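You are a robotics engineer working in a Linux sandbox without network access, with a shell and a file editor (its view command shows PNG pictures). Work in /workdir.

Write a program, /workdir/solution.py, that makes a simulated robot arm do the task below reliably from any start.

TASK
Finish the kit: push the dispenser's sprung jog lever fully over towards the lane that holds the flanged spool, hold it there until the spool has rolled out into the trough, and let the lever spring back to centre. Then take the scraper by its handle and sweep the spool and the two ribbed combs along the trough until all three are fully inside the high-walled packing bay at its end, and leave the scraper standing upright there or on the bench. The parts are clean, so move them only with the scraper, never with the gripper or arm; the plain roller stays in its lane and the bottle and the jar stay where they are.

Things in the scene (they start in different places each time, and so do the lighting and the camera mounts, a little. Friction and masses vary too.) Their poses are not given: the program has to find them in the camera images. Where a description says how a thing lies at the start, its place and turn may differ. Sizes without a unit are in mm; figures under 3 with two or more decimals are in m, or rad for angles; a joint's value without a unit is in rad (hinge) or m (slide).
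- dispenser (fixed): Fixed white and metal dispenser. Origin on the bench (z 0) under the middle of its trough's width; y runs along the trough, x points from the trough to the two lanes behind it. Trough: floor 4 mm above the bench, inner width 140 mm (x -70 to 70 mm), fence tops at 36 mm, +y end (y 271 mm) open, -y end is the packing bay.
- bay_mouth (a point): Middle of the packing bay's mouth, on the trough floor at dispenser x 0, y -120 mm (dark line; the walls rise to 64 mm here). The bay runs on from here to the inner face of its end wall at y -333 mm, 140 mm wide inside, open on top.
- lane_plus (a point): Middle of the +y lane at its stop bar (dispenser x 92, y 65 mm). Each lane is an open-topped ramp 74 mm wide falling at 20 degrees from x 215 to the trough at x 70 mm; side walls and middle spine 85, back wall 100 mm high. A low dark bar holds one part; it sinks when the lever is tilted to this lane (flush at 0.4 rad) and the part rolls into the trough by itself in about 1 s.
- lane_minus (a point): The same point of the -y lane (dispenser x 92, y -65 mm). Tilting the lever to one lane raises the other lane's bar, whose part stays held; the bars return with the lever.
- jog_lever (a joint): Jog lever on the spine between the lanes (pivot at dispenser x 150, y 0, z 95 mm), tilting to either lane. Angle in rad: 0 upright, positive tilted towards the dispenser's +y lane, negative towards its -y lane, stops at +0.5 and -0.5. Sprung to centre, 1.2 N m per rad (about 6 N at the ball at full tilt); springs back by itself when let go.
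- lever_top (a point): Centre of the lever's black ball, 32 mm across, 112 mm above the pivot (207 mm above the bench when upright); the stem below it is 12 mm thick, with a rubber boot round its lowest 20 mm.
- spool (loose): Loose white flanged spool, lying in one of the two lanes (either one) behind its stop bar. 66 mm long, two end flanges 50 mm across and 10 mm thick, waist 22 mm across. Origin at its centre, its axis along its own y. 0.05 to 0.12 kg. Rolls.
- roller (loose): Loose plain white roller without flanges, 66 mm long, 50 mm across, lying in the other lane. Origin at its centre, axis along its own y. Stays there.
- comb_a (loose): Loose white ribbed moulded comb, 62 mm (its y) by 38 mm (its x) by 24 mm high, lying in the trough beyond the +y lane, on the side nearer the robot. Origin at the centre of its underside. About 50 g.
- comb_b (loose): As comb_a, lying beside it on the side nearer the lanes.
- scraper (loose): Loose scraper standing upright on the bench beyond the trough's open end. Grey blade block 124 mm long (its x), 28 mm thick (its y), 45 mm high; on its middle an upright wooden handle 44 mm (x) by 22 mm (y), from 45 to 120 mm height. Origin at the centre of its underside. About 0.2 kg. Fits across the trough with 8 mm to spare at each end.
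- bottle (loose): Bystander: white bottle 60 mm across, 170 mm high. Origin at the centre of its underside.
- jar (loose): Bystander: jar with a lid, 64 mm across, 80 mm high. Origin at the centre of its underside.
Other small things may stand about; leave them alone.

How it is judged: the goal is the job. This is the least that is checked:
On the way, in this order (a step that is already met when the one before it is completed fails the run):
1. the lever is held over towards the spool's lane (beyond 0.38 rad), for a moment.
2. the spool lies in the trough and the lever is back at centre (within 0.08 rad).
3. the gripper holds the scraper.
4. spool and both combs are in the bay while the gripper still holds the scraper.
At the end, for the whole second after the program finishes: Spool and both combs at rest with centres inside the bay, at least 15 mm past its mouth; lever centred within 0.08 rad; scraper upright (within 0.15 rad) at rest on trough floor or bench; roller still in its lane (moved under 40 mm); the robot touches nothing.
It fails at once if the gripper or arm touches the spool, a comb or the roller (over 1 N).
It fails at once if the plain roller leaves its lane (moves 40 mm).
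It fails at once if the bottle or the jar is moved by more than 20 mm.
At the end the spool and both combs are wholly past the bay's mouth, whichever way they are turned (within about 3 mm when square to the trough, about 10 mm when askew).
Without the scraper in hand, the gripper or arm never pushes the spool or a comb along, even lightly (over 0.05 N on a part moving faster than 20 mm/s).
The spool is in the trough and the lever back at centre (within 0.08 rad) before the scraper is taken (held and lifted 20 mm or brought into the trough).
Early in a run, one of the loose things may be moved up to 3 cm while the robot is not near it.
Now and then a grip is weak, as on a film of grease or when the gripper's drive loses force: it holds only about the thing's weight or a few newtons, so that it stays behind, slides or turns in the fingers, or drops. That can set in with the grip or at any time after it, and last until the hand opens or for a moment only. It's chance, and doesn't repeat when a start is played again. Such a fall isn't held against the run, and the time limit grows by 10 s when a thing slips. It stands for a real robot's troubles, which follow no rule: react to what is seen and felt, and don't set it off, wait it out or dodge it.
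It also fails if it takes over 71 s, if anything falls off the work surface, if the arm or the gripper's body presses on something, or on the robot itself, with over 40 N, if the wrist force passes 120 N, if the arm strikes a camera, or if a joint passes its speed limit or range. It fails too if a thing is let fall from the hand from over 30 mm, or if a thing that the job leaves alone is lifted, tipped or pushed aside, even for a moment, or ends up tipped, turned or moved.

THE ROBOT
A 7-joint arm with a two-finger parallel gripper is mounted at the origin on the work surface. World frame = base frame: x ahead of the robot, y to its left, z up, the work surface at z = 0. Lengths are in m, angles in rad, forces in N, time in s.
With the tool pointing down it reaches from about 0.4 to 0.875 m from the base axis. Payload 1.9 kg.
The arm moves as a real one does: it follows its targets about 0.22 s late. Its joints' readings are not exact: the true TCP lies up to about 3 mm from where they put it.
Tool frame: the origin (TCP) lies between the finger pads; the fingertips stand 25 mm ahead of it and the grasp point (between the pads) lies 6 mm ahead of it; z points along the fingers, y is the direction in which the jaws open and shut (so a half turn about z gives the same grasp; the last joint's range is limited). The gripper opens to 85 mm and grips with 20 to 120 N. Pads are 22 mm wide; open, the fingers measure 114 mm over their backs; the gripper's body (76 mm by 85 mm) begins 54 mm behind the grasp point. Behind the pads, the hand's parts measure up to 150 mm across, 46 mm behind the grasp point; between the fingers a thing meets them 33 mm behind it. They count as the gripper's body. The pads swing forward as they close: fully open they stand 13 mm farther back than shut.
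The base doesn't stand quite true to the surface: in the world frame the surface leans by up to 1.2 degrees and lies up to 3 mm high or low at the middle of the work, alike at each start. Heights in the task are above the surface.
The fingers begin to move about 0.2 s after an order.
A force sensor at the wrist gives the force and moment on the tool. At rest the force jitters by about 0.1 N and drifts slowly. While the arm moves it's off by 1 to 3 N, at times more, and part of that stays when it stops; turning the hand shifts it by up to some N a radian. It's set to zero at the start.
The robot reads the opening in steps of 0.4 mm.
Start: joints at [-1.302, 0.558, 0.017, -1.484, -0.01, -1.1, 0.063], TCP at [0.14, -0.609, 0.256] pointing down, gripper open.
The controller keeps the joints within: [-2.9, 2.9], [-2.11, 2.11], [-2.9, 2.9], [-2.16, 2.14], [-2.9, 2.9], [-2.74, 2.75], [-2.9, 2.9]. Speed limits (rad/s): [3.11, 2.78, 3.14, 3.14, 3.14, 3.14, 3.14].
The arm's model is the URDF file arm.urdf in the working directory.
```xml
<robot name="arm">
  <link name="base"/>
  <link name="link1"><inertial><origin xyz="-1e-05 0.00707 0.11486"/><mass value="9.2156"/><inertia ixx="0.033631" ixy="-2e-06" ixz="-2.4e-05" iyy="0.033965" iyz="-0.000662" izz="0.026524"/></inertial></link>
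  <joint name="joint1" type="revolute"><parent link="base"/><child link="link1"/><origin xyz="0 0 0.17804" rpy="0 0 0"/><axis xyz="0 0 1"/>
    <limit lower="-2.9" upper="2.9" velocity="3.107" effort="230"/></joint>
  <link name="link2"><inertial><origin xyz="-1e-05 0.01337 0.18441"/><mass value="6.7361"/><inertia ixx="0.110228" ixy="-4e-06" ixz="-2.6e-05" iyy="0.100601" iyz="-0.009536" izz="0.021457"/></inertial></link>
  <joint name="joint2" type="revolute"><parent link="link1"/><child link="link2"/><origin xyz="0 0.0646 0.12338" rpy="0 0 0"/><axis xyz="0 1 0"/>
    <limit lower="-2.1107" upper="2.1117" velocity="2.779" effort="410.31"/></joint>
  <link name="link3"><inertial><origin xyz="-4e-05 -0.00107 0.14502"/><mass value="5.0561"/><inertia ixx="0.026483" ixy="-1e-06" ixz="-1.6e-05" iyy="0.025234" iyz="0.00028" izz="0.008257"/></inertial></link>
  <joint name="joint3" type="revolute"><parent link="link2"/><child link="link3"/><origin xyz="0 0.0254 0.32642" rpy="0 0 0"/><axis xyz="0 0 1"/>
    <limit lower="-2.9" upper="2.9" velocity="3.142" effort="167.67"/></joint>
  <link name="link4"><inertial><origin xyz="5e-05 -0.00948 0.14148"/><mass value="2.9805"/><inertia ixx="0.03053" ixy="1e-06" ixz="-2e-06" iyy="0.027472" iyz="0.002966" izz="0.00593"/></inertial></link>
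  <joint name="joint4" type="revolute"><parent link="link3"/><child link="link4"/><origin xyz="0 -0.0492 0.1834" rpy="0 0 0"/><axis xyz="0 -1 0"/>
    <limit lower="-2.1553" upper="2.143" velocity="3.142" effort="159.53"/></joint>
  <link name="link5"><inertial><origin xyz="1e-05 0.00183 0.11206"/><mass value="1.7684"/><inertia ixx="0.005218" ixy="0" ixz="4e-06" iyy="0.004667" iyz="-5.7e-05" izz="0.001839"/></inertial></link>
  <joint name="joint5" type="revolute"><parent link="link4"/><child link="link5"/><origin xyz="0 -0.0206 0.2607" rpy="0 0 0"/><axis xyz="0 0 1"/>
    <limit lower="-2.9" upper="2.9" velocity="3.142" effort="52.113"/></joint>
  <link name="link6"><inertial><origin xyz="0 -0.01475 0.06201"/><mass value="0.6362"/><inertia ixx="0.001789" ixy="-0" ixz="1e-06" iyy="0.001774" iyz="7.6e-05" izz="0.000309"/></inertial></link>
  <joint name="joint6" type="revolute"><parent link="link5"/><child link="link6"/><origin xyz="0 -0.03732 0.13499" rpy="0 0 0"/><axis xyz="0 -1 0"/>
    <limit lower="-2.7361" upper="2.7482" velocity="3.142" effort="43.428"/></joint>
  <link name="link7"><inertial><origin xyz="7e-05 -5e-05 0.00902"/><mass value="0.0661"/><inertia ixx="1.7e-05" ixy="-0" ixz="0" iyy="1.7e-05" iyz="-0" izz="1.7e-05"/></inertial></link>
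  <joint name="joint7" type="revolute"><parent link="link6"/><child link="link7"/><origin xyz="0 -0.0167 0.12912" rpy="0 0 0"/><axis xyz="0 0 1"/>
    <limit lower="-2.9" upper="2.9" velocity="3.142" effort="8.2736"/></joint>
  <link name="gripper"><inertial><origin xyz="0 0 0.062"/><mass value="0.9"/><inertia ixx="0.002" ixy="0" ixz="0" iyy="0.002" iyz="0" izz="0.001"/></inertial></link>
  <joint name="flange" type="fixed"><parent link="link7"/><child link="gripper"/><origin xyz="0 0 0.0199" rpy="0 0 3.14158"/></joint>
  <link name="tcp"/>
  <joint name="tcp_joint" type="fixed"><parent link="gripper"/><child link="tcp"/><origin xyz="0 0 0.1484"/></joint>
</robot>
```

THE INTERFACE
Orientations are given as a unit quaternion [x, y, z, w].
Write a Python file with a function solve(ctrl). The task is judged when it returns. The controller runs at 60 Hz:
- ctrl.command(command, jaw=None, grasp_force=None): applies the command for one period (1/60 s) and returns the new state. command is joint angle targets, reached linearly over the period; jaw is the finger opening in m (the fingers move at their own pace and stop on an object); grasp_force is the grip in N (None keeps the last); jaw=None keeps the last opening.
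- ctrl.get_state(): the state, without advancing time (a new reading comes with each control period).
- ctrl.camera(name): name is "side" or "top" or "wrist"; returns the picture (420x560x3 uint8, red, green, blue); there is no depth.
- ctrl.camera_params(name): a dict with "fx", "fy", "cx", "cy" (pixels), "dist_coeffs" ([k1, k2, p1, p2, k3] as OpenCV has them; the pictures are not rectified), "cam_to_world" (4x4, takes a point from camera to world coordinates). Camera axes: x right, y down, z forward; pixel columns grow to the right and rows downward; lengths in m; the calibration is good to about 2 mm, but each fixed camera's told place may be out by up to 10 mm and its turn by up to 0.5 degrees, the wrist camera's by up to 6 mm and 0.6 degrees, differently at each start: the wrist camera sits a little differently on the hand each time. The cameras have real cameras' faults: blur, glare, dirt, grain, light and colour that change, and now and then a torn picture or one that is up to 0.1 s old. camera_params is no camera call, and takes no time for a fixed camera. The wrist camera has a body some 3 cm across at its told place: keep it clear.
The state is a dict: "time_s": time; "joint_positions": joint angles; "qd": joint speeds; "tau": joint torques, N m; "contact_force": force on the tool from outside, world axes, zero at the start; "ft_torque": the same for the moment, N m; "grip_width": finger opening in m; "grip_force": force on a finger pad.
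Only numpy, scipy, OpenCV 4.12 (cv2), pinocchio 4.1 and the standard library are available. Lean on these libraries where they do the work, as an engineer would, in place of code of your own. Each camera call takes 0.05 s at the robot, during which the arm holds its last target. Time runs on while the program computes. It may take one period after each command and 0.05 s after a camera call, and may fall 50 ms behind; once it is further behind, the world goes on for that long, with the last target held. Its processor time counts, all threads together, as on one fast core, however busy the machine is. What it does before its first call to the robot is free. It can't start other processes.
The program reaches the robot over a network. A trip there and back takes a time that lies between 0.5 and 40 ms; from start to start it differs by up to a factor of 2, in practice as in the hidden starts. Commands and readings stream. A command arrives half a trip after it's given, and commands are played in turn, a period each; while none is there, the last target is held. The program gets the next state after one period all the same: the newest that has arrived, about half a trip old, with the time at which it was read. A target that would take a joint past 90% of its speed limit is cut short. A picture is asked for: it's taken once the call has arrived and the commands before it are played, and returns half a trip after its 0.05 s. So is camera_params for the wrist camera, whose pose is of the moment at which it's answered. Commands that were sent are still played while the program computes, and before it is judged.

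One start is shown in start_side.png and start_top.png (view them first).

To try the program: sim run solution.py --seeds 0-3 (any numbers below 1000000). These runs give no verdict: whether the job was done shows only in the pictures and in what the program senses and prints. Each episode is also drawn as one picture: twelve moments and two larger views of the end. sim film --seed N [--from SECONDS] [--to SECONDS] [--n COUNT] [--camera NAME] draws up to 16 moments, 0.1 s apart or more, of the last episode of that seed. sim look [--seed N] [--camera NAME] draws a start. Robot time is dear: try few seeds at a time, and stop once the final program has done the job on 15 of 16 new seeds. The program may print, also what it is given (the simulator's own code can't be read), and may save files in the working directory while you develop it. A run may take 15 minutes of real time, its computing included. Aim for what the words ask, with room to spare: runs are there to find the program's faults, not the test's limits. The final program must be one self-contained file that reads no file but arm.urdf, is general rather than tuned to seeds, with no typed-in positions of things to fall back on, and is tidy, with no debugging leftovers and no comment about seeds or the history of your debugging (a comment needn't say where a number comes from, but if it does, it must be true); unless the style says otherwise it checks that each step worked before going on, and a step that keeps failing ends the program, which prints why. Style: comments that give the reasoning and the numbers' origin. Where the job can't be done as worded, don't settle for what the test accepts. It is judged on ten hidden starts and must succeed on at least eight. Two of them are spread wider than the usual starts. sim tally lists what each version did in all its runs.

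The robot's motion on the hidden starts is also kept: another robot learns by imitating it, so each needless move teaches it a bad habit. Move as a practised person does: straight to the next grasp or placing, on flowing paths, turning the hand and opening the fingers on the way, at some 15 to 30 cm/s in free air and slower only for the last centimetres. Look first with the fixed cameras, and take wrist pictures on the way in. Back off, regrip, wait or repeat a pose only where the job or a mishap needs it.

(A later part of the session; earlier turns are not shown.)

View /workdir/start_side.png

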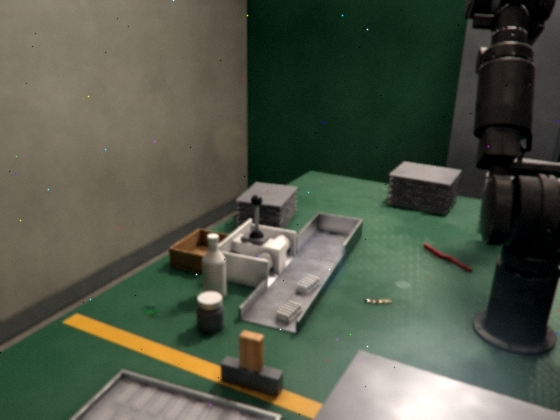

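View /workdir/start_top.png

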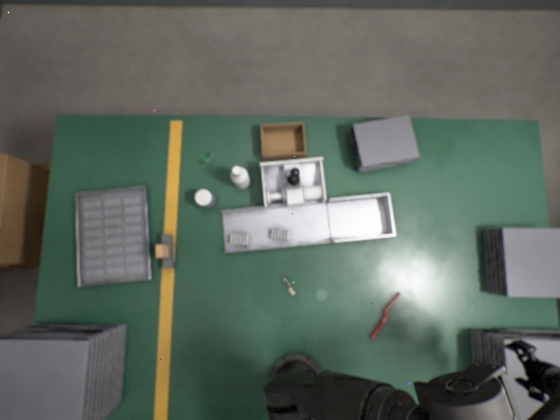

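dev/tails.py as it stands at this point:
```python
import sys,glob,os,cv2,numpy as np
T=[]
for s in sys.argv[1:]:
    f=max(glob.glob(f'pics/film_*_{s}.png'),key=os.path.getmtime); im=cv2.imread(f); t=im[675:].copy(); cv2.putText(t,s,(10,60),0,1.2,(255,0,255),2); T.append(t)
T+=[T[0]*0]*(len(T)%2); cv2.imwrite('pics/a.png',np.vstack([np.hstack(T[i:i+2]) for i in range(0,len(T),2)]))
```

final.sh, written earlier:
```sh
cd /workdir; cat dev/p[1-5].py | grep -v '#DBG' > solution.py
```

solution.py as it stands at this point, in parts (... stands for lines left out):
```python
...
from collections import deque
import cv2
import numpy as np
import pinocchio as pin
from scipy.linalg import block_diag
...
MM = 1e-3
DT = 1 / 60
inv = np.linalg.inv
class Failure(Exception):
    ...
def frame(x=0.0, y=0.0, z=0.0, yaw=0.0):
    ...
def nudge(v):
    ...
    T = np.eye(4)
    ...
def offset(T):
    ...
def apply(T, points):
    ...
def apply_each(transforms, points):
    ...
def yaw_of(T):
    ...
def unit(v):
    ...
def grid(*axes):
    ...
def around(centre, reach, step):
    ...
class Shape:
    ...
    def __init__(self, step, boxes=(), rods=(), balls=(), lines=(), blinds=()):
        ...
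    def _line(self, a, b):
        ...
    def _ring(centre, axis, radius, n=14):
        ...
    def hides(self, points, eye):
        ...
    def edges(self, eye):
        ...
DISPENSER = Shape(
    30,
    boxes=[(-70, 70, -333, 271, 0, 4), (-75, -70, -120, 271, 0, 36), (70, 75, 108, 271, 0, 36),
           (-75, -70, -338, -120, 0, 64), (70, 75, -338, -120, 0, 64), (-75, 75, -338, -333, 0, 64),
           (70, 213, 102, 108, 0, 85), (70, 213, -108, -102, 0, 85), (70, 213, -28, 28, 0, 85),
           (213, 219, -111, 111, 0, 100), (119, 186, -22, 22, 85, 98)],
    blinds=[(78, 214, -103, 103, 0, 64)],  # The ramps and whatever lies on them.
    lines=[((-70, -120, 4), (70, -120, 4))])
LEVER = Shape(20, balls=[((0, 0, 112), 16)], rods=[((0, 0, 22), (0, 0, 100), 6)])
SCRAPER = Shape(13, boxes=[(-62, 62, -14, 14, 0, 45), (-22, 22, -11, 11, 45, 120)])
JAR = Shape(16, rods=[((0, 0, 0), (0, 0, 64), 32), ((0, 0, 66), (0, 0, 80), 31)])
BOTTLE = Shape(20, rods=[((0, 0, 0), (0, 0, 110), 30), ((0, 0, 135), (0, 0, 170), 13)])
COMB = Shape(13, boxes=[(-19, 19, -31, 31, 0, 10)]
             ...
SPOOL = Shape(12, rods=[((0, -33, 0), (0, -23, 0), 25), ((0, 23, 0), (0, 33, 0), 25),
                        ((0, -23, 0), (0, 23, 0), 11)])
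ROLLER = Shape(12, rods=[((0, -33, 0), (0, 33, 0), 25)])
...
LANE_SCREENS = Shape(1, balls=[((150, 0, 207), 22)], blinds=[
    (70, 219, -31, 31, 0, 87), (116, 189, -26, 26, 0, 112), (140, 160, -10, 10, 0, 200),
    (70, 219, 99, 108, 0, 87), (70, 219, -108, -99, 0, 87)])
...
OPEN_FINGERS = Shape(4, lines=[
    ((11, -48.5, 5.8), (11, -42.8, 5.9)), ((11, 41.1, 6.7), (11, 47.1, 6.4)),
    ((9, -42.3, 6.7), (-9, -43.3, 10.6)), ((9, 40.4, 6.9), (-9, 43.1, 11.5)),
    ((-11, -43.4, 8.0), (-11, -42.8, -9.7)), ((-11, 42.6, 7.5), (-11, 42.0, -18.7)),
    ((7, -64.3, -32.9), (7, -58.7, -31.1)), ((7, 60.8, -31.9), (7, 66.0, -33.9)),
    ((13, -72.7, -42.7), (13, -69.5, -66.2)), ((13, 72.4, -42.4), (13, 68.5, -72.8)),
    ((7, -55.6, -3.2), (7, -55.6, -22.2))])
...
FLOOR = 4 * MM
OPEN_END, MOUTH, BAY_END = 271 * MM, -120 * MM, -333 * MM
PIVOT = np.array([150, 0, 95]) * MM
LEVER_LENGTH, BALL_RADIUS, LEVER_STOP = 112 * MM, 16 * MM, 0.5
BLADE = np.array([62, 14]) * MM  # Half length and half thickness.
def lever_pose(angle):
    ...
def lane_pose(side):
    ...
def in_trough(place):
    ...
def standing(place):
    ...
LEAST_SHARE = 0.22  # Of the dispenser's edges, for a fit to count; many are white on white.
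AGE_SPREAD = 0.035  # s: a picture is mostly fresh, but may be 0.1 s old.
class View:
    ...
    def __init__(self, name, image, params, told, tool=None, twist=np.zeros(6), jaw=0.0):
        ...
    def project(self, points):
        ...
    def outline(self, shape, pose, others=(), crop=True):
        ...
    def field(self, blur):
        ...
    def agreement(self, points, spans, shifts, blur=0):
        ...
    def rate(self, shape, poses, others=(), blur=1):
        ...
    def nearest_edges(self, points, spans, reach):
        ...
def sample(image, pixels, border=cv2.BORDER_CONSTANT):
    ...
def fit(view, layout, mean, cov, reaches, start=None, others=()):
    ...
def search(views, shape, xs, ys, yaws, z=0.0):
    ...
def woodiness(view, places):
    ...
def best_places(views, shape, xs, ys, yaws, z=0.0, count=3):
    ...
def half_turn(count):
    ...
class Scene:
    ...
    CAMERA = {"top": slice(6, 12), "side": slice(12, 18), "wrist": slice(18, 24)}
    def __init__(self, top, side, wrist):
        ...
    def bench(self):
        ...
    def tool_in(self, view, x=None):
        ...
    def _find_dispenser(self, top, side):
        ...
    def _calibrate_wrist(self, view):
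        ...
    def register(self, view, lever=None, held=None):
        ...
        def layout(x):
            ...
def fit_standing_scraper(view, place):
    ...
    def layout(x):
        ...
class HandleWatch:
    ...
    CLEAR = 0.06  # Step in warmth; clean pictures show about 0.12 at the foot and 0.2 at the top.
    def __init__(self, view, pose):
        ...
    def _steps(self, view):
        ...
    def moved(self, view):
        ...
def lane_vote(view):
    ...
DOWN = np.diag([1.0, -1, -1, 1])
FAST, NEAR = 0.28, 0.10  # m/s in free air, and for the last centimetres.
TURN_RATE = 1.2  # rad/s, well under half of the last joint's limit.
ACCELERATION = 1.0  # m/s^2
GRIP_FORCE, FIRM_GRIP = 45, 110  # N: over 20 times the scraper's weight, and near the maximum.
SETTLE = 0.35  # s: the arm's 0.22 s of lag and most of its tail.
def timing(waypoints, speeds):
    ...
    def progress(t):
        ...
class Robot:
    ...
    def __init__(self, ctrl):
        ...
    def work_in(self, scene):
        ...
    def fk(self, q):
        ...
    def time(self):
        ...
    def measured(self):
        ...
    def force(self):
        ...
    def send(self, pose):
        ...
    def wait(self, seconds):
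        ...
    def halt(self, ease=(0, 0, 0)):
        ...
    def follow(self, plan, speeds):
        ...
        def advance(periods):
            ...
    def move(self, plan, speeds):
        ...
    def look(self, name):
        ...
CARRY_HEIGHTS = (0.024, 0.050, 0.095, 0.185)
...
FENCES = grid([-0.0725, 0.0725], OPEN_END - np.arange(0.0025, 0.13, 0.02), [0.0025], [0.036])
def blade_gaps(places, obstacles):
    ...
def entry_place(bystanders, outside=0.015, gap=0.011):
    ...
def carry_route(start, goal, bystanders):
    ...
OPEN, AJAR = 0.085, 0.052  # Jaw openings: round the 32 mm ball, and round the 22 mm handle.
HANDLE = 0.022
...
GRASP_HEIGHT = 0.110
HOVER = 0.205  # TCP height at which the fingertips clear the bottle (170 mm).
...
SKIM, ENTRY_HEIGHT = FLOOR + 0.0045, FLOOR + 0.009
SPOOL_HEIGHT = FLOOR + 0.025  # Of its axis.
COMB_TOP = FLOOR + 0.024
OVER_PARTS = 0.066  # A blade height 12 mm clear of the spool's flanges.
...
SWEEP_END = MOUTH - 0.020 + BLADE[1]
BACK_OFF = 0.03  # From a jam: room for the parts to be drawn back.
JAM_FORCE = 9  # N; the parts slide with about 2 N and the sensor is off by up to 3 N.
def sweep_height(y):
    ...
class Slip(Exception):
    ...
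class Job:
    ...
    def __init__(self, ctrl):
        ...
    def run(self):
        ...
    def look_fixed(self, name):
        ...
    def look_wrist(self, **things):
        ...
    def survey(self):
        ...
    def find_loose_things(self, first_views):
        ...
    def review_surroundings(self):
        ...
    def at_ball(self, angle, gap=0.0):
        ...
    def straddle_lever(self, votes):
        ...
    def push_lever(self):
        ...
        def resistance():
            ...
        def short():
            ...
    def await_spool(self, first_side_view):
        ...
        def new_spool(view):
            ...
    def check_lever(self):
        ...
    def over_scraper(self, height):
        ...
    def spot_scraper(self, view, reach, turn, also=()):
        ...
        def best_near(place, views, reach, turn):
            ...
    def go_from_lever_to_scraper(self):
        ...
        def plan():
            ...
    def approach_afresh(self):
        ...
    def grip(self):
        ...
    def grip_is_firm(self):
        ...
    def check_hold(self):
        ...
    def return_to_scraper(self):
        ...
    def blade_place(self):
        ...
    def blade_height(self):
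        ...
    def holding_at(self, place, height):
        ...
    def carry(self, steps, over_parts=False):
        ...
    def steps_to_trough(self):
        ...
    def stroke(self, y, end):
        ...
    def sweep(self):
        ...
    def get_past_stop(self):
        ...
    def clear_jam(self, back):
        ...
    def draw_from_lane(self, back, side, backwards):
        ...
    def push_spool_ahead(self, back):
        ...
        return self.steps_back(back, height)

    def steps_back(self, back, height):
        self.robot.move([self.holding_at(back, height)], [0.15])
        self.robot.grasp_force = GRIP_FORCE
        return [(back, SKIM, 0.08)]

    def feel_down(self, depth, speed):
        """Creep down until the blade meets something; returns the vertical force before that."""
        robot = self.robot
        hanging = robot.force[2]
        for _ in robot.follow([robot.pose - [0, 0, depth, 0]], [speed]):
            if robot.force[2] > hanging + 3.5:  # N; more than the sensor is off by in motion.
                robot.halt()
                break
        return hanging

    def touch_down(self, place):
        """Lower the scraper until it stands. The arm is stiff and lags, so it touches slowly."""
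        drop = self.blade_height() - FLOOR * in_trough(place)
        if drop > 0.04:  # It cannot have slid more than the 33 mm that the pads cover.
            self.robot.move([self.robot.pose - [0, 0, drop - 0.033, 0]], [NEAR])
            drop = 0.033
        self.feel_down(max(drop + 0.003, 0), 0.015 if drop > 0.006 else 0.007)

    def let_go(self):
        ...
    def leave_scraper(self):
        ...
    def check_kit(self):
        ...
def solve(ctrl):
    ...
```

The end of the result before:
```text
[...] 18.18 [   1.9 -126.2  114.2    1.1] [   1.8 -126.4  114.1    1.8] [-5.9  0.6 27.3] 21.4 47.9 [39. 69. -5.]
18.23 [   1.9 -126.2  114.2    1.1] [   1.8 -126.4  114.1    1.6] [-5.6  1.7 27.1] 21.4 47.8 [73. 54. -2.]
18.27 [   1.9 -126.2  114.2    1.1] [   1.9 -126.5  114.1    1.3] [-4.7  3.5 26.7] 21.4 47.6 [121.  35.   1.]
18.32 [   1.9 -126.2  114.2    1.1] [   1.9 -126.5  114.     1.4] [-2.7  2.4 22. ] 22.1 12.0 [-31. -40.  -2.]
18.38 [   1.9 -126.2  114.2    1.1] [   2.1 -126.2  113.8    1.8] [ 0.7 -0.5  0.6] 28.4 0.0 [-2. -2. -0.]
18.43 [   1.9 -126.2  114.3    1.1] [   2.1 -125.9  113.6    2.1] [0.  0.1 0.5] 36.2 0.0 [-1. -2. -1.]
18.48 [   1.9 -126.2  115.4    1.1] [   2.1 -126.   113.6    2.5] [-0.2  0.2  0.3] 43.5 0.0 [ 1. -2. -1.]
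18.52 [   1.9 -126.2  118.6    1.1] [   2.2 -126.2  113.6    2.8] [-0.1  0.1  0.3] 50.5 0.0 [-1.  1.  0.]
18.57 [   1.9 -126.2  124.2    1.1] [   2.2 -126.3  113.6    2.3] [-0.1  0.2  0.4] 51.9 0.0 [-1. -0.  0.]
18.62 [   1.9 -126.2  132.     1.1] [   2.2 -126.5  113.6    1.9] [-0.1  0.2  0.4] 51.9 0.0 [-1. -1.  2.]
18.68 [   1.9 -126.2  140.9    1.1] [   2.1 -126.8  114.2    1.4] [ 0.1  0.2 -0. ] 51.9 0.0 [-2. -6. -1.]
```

```bash
cd /workdir; export OMP_NUM_THREADS=1; python - <<'E'
exec(open('dev/ed.py').read())
sub('p5','def feel_down(self, depth, speed):','def feel_down(self, depth, speed, ease=0.0):','''off by in motion.
                robot.halt()''','''off by in motion.
                robot.halt(ease=(0, 0, ease))''','0.015 if drop > 0.006 else 0.007)','0.015 if drop > 0.006 else 0.007, ease=MM)')
E
sh dev/final.sh; awk 'length>100{print NR": "$0}' solution.py; sed -n '/^class Slip/,$p' solution.py | sed -n '1,135p'; sim run solution.py --seeds 104-107 | tee dev/final.log | grep -v drawn; python dev/tails.py 104 105 106 107
```

View /workdir/pics/a.png

```text
class Slip(Exception):
    """The scraper is not, or no longer, firmly in the hand."""


class Job:
    """The steps of the task, each checked before the next."""

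    def __init__(self, ctrl):
        self.robot = Robot(ctrl)
        self.scene = None
        self.side = None  # +1 or -1: the spool's lane.
        self.scraper = None  # (x, y, yaw) where it was last known to stand.
        self.bystanders = None  # The jar and the bottle as obstacles.
        self.from_above = deque(maxlen=4)  # The latest top and wrist views.
        self.new_spool = None  # Finds the rolled-out spool in a side view.
        self.spool_may_catch = False
        self.unloaded = None  # The force sensor's reading with the hand empty.
        self.held = None  # The scraper's pose in the tool frame.
        self.watch = None  # Sees it move in the fingers.
        self.alarms = 0  # How often it has been seen to.
        self.stops = 0  # How often the sweep has been stopped by a force.

    def run(self):
        first_views = self.survey()
        self.straddle_lever([lane_vote(first_views[0])])
        self.push_lever()
        self.find_loose_things(first_views)  # The spool needs this time to roll out anyway.
        self.await_spool(first_views[1])
        self.go_from_lever_to_scraper()
        for _ in range(5):
            try:
                self.grip()
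                self.sweep()
                break
            except Slip as slip:
                print(f"Taking the scraper again: {slip}.")
                self.return_to_scraper()
        else:
            raise Failure("the scraper keeps slipping")
        self.leave_scraper()
        self.check_kit()

    # ---- looking

    def look_fixed(self, name):
        view = self.robot.look(name)
        view.pose = self.scene.fixed[name]
        if name == "top":
            self.from_above.append(view)
        return view

    def look_wrist(self, **things):
        view = self.robot.look("wrist")
        self.scene.register(view, **things)
        self.from_above.append(view)
        return view

    def survey(self):
        for tries_left in (2, 1, 0):  # A picture may be torn.
            top, side, wrist = (self.robot.look(name) for name in ("top", "side", "wrist"))
            try:
                self.scene = Scene(top, side, wrist)
                break
            except Failure:
                if not tries_left:
                    raise
        self.robot.work_in(self.scene)
        return top, side

    def find_loose_things(self, first_views):
        """Find the bottle, the jar and the scraper on the bench round the trough's open end."""
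        xs, ys = np.arange(-0.32, 0.4, 0.008), np.arange(0.1, 0.76, 0.008)
        # By now the arm may hide the bottle from above, hence the first views. The bottle's body
        # looks much like the jar, so the jar is the best match elsewhere.
        bottle = best_places(first_views, BOTTLE, xs, ys, [0])[0]
        jar = next(found for found in best_places(first_views, JAR, xs, ys, [0], count=5)
                   if np.linalg.norm(found[1] - bottle[1]) > 0.05)
        if min(bottle[0], jar[0]) < 0.25:
            raise Failure("the bottle and the jar are not both seen")
        self.bystanders = np.array([[*jar[1][:2], 0.032, 0.08], [*bottle[1][:2], 0.03, 0.17]])
        for _ in range(3):
            views = [self.look_fixed("top"), self.look_fixed("side")]
            score, self.scraper = best_places(views, SCRAPER, xs[xs < 0.28], ys[ys > OPEN_END],
                                              half_turn(12))[0]
            if score > 0.4:
                return
        raise Failure("the scraper is not seen")

    def review_surroundings(self):
        """The jar or the bottle may have been moved by 3 cm, and the spool has come to rest."""
        side = self.look_fixed("side")
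        views = [side, *self.from_above]
        for row, shape in zip(self.bystanders, (JAR, BOTTLE)):
            xs, ys = (around(v, 0.036, 0.004) for v in row[:2])
            row[:2] = best_places(views, shape, xs, ys, [0], count=1)[0][1][:2]
        # It rebounds from the fence. If it stops beyond x = 35 mm, a flange is, or a nudge puts it,
        # in front of its lane's wall (x = 70 mm).
        gain, spool = self.new_spool(side)
        self.spool_may_catch = gain > 0.25 and spool[0] > 0.035

    # ---- the lever

    def at_ball(self, angle, gap=0.0):
        """Hand pose with one open pad on the ball, or a gap off it, at a lever angle."""
        x, y, z = apply(lever_pose(self.side * angle), [0, 0, LEVER_LENGTH])
        # The ball starts at the middle of the pad and rolls down it rather than rubbing.
        return np.array([x, y + self.side * (OPEN / 2 - BALL_RADIUS - gap),
                         z - 0.006 + BALL_RADIUS * angle, 0])

    def straddle_lever(self, votes):
        """Put the open fingers on both sides of the ball, finding the spool's lane on the way."""
        astride = np.array([*PIVOT[:2], PIVOT[2] + LEVER_LENGTH - 0.004, 0])
        above = astride + [0, 0, 0.07, 0]
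        way_in = [above, astride], [FAST, NEAR], [0.75, 0.92, 1.25, 1.7]
        # The wrong lane would spoil the kit, so in doubt look again from straight over the parts.
        second_look = ([above, above - [0.11, 0, 0, 0], above, astride], [NEAR, 0.15, 0.15, NEAR],
                       [1.4, 1.8, 2.1, 2.4, 2.8])
        for plan, speeds, pictures in (way_in, second_look):
            for legs in self.robot.follow(plan, speeds):
                if pictures and legs > pictures[0]:
                    del pictures[0]
                    votes.append(lane_vote(self.look_wrist(lever=0)))
            if abs(sum(votes)) > max(0.5, 0.6 * np.abs(votes).sum()):  # Clear and mostly agreed.
                self.side = np.sign(sum(votes))
                return
        raise Failure("the spool cannot be told from the roller")

    def push_lever(self):
        """Push the lever over, creeping through the last 3 mm until its stop is felt."""
        robot = self.robot
        unloaded = robot.force

        def resistance():
            return -self.side * (robot.force - unloaded)[1]

seed 104: ran (33.28 s, 1.23 s of it while the program computed)
  peaks (forces smoothed over 0.04 s; joint_speed as a share of its limit): {'wrist_N': 51.39, 'joint_speed': 0.35}
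  printed:
    The sweep has jammed.
    Done: the spool and both combs are in the bay.
seed 105: ran (21.87 s, 1.0 s of it while the program computed)
  peaks (forces smoothed over 0.04 s; joint_speed as a share of its limit): {'wrist_N': 16.9, 'joint_speed': 0.49}
  printed:
    Done: the spool and both combs are in the bay.
seed 106: ran (22.55 s, 0.98 s of it while the program computed)
  peaks (forces smoothed over 0.04 s; joint_speed as a share of its limit): {'wrist_N': 15.38, 'joint_speed': 0.19}
  printed:
    Done: the spool and both combs are in the bay.
seed 107: ran (20.38 s, 0.92 s of it while the program computed)
  peaks (forces smoothed over 0.04 s; joint_speed as a share of its limit): {'wrist_N': 14.69, 'joint_speed': 0.39}
  printed:
    Done: the spool and both combs are in the bay.
4 run
```

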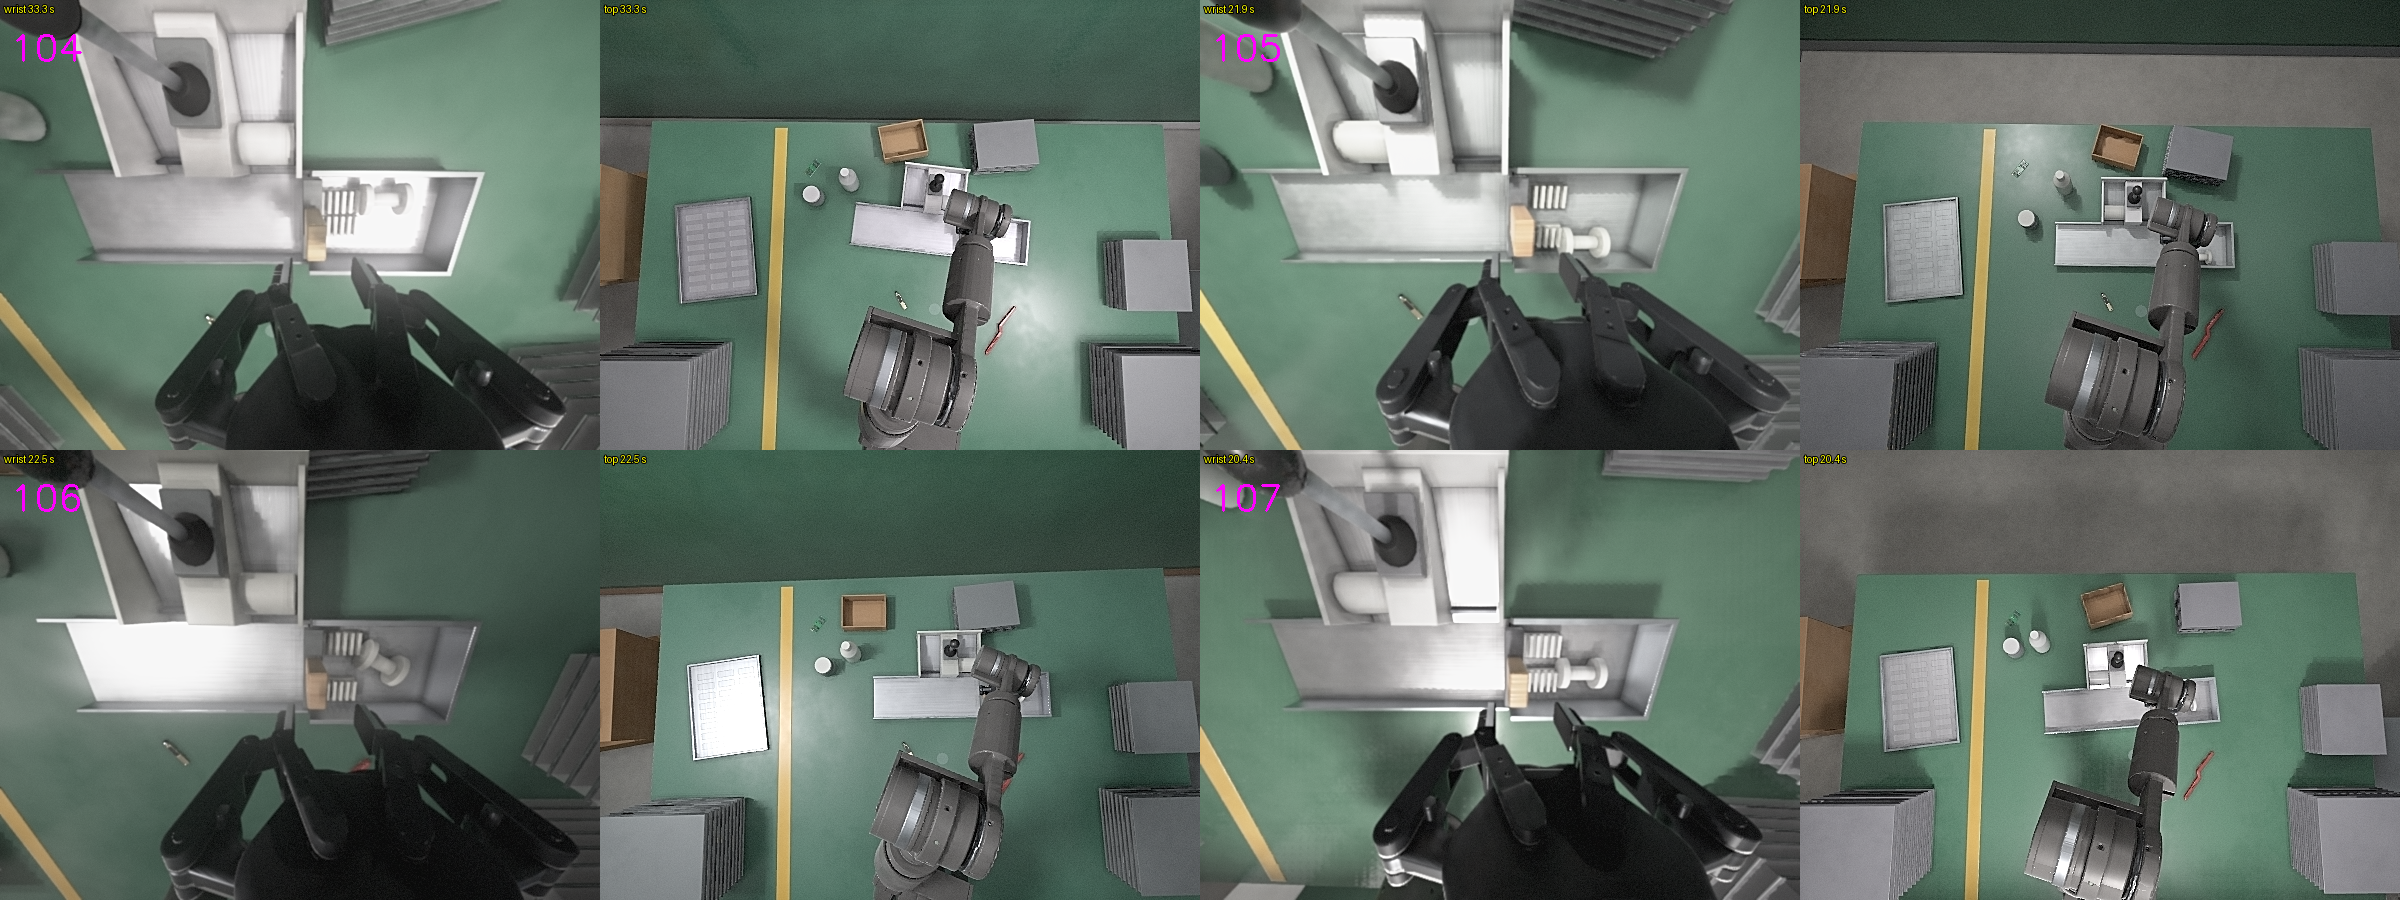

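```bash
cd /workdir; sim film --seed 104 --from 13.5 --to 28.5 --n 16 --camera wrist | tee /tmp/f; cp $(awk '{print $2}' /tmp/f) pics/b.png; sim run solution.py --seeds 108-111 | tee -a dev/final.log | grep -v drawn; python dev/tails.py 108 109 110 111
```

View /workdir/pics/b.png

View /workdir/pics/a.png

```text
picture: /workdir/pics/part_1_104.png
seed 108: ran (21.72 s, 1.02 s of it while the program computed)
  peaks (forces smoothed over 0.04 s; joint_speed as a share of its limit): {'wrist_N': 19.92, 'joint_speed': 0.35}
  printed:
    Done: the spool and both combs are in the bay.
seed 109: ran (27.34 s, 1.33 s of it while the program computed)
  peaks (forces smoothed over 0.04 s; joint_speed as a share of its limit): {'wrist_N': 40.34, 'joint_speed': 0.45}
  printed:
    Taking the scraper again: the blade has grounded.
    Done: the spool and both combs are in the bay.
seed 110: ran (21.79 s, 1.04 s of it while the program computed)
  peaks (forces smoothed over 0.04 s; joint_speed as a share of its limit): {'wrist_N': 15.01, 'joint_speed': 0.21}
  printed:
    Done: the spool and both combs are in the bay.
seed 111: ran (25.37 s, 1.29 s of it while the program computed)
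  peaks (forces smoothed over 0.04 s; joint_speed as a share of its limit): {'wrist_N': 8.06, 'joint_speed': 0.18}
  printed:
    Done: the spool and both combs are in the bay.
4 run
```

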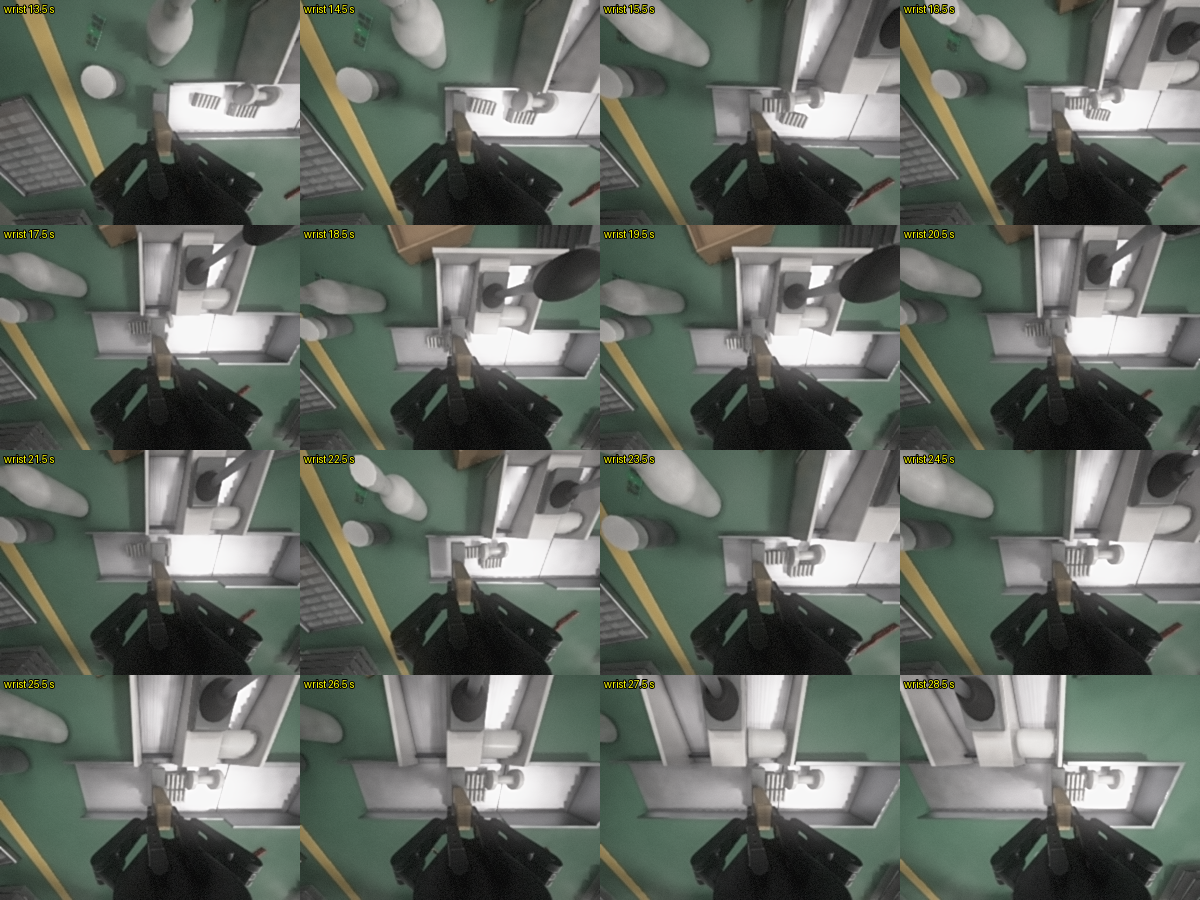

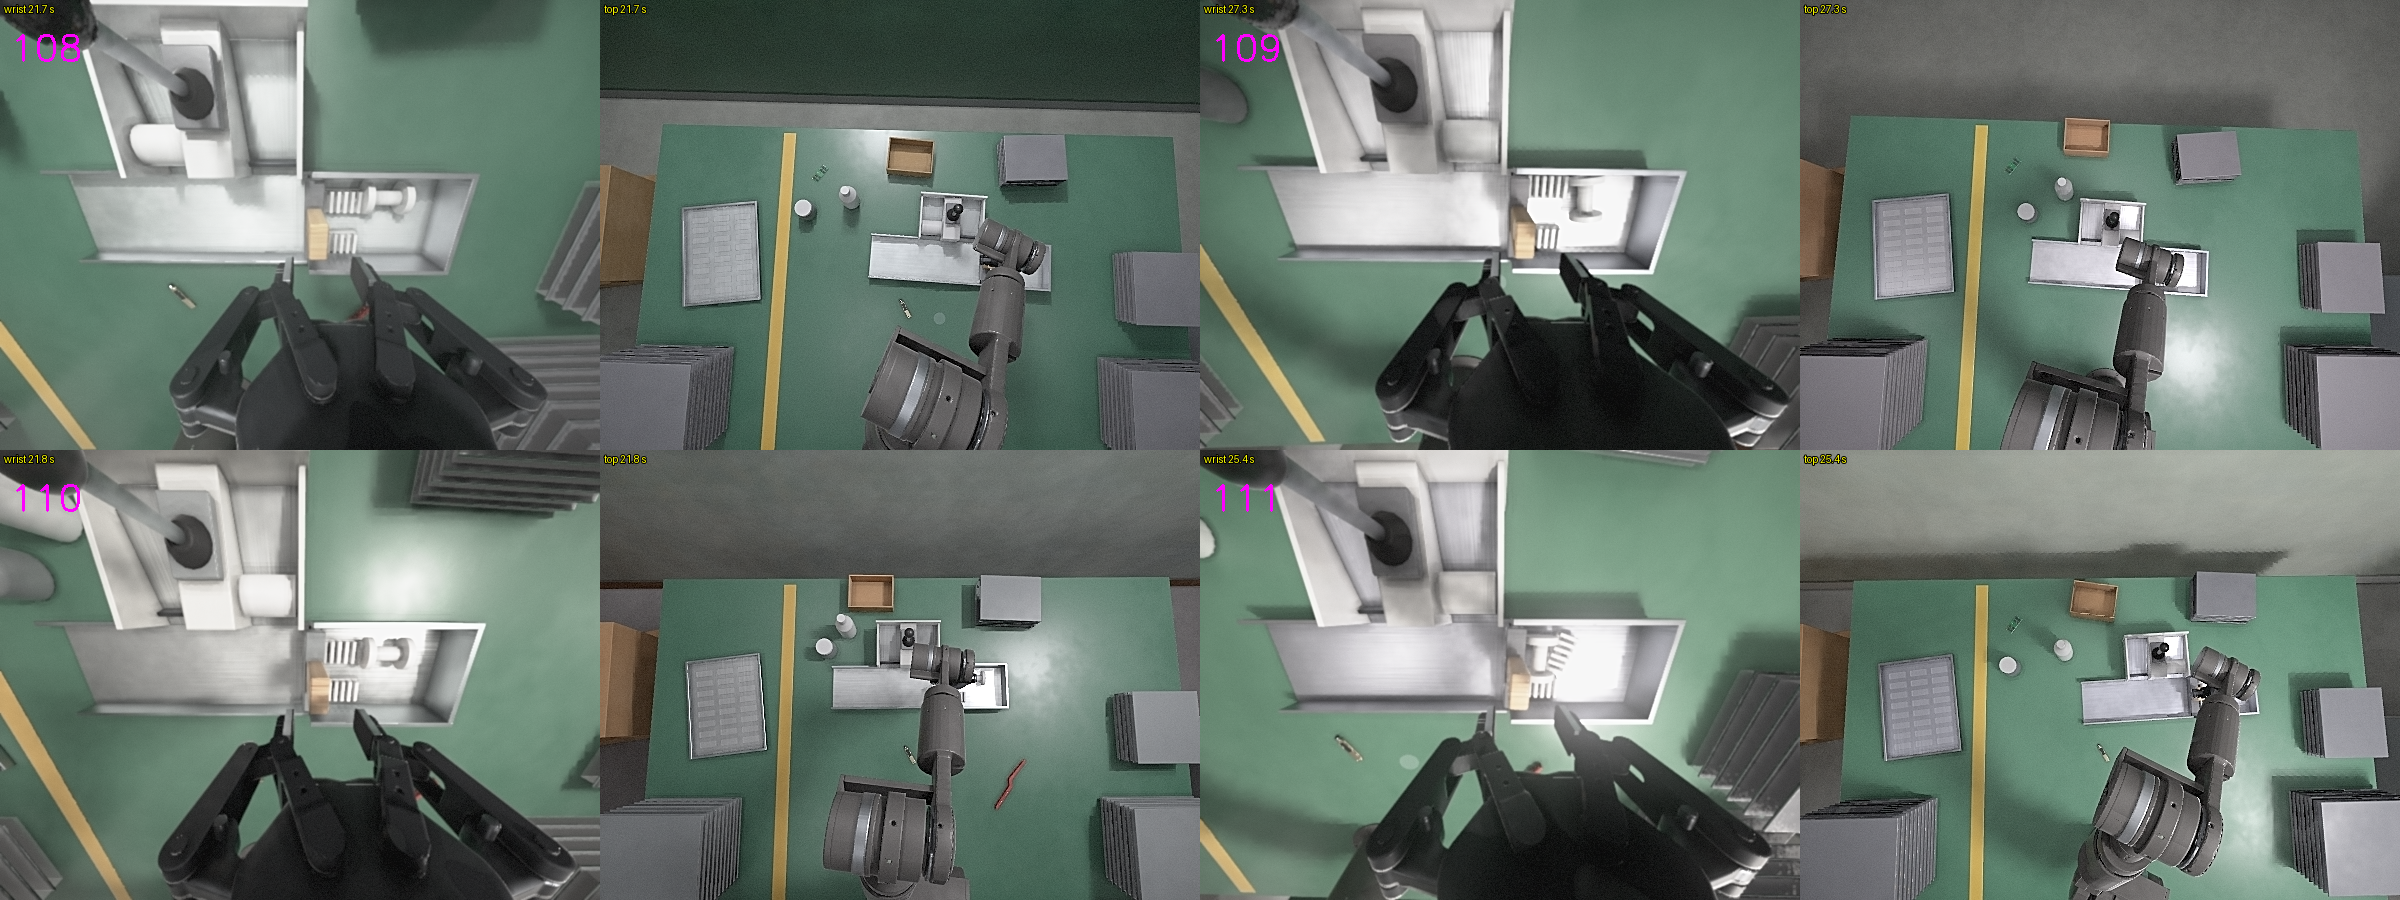

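```bash
cd /workdir; sim film --seed 109 --from 10.5 --to 21 --n 16 --camera wrist >/tmp/f; cp $(awk '{print $2}' /tmp/f) pics/b.png; sim film --seed 111 --from 3 --to 18 --n 16 --camera wrist >/tmp/f; cp $(awk '{print $2}' /tmp/f) pics/c.png; python -c "
import cv2,numpy as np;cv2.imwrite('pics/b.png',np.hstack([cv2.imread('pics/b.png'),cv2.imread('pics/c.png')]))"; sim run solution.py --seeds 112-115 | tee -a dev/final.log | grep -v drawn; python dev/tails.py 112 113 114 115
```

View /workdir/pics/b.png

View /workdir/pics/a.png

```text
seed 112: ran (22.32 s, 1.08 s of it while the program computed)
  peaks (forces smoothed over 0.04 s; joint_speed as a share of its limit): {'wrist_N': 12.78, 'joint_speed': 0.38}
  printed:
    Done: the spool and both combs are in the bay.
seed 113: ran (22.46 s, 1.06 s of it while the program computed)
  peaks (forces smoothed over 0.04 s; joint_speed as a share of its limit): {'wrist_N': 15.99, 'joint_speed': 0.18}
  printed:
    Done: the spool and both combs are in the bay.
seed 114: ran (24.29 s, 0.96 s of it while the program computed)
  peaks (forces smoothed over 0.04 s; joint_speed as a share of its limit): {'wrist_N': 15.67, 'joint_speed': 0.46}
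  printed:
    Done: the spool and both combs are in the bay.
seed 115: ran (39.34 s, 1.23 s of it while the program computed)
  peaks (forces smoothed over 0.04 s; joint_speed as a share of its limit): {'wrist_N': 79.03, 'joint_speed': 0.3}
  printed:
    Taking the scraper again: the grip has given way.
    The spool has stopped in its lane's mouth; drawing it out.
    The blade came down on something; lowering it farther back.
    The blade came down on something; lowering it farther back.
    Taking the scraper again: it has moved in the fingers.
    Done: the spool and both combs are in the bay.
4 run
```

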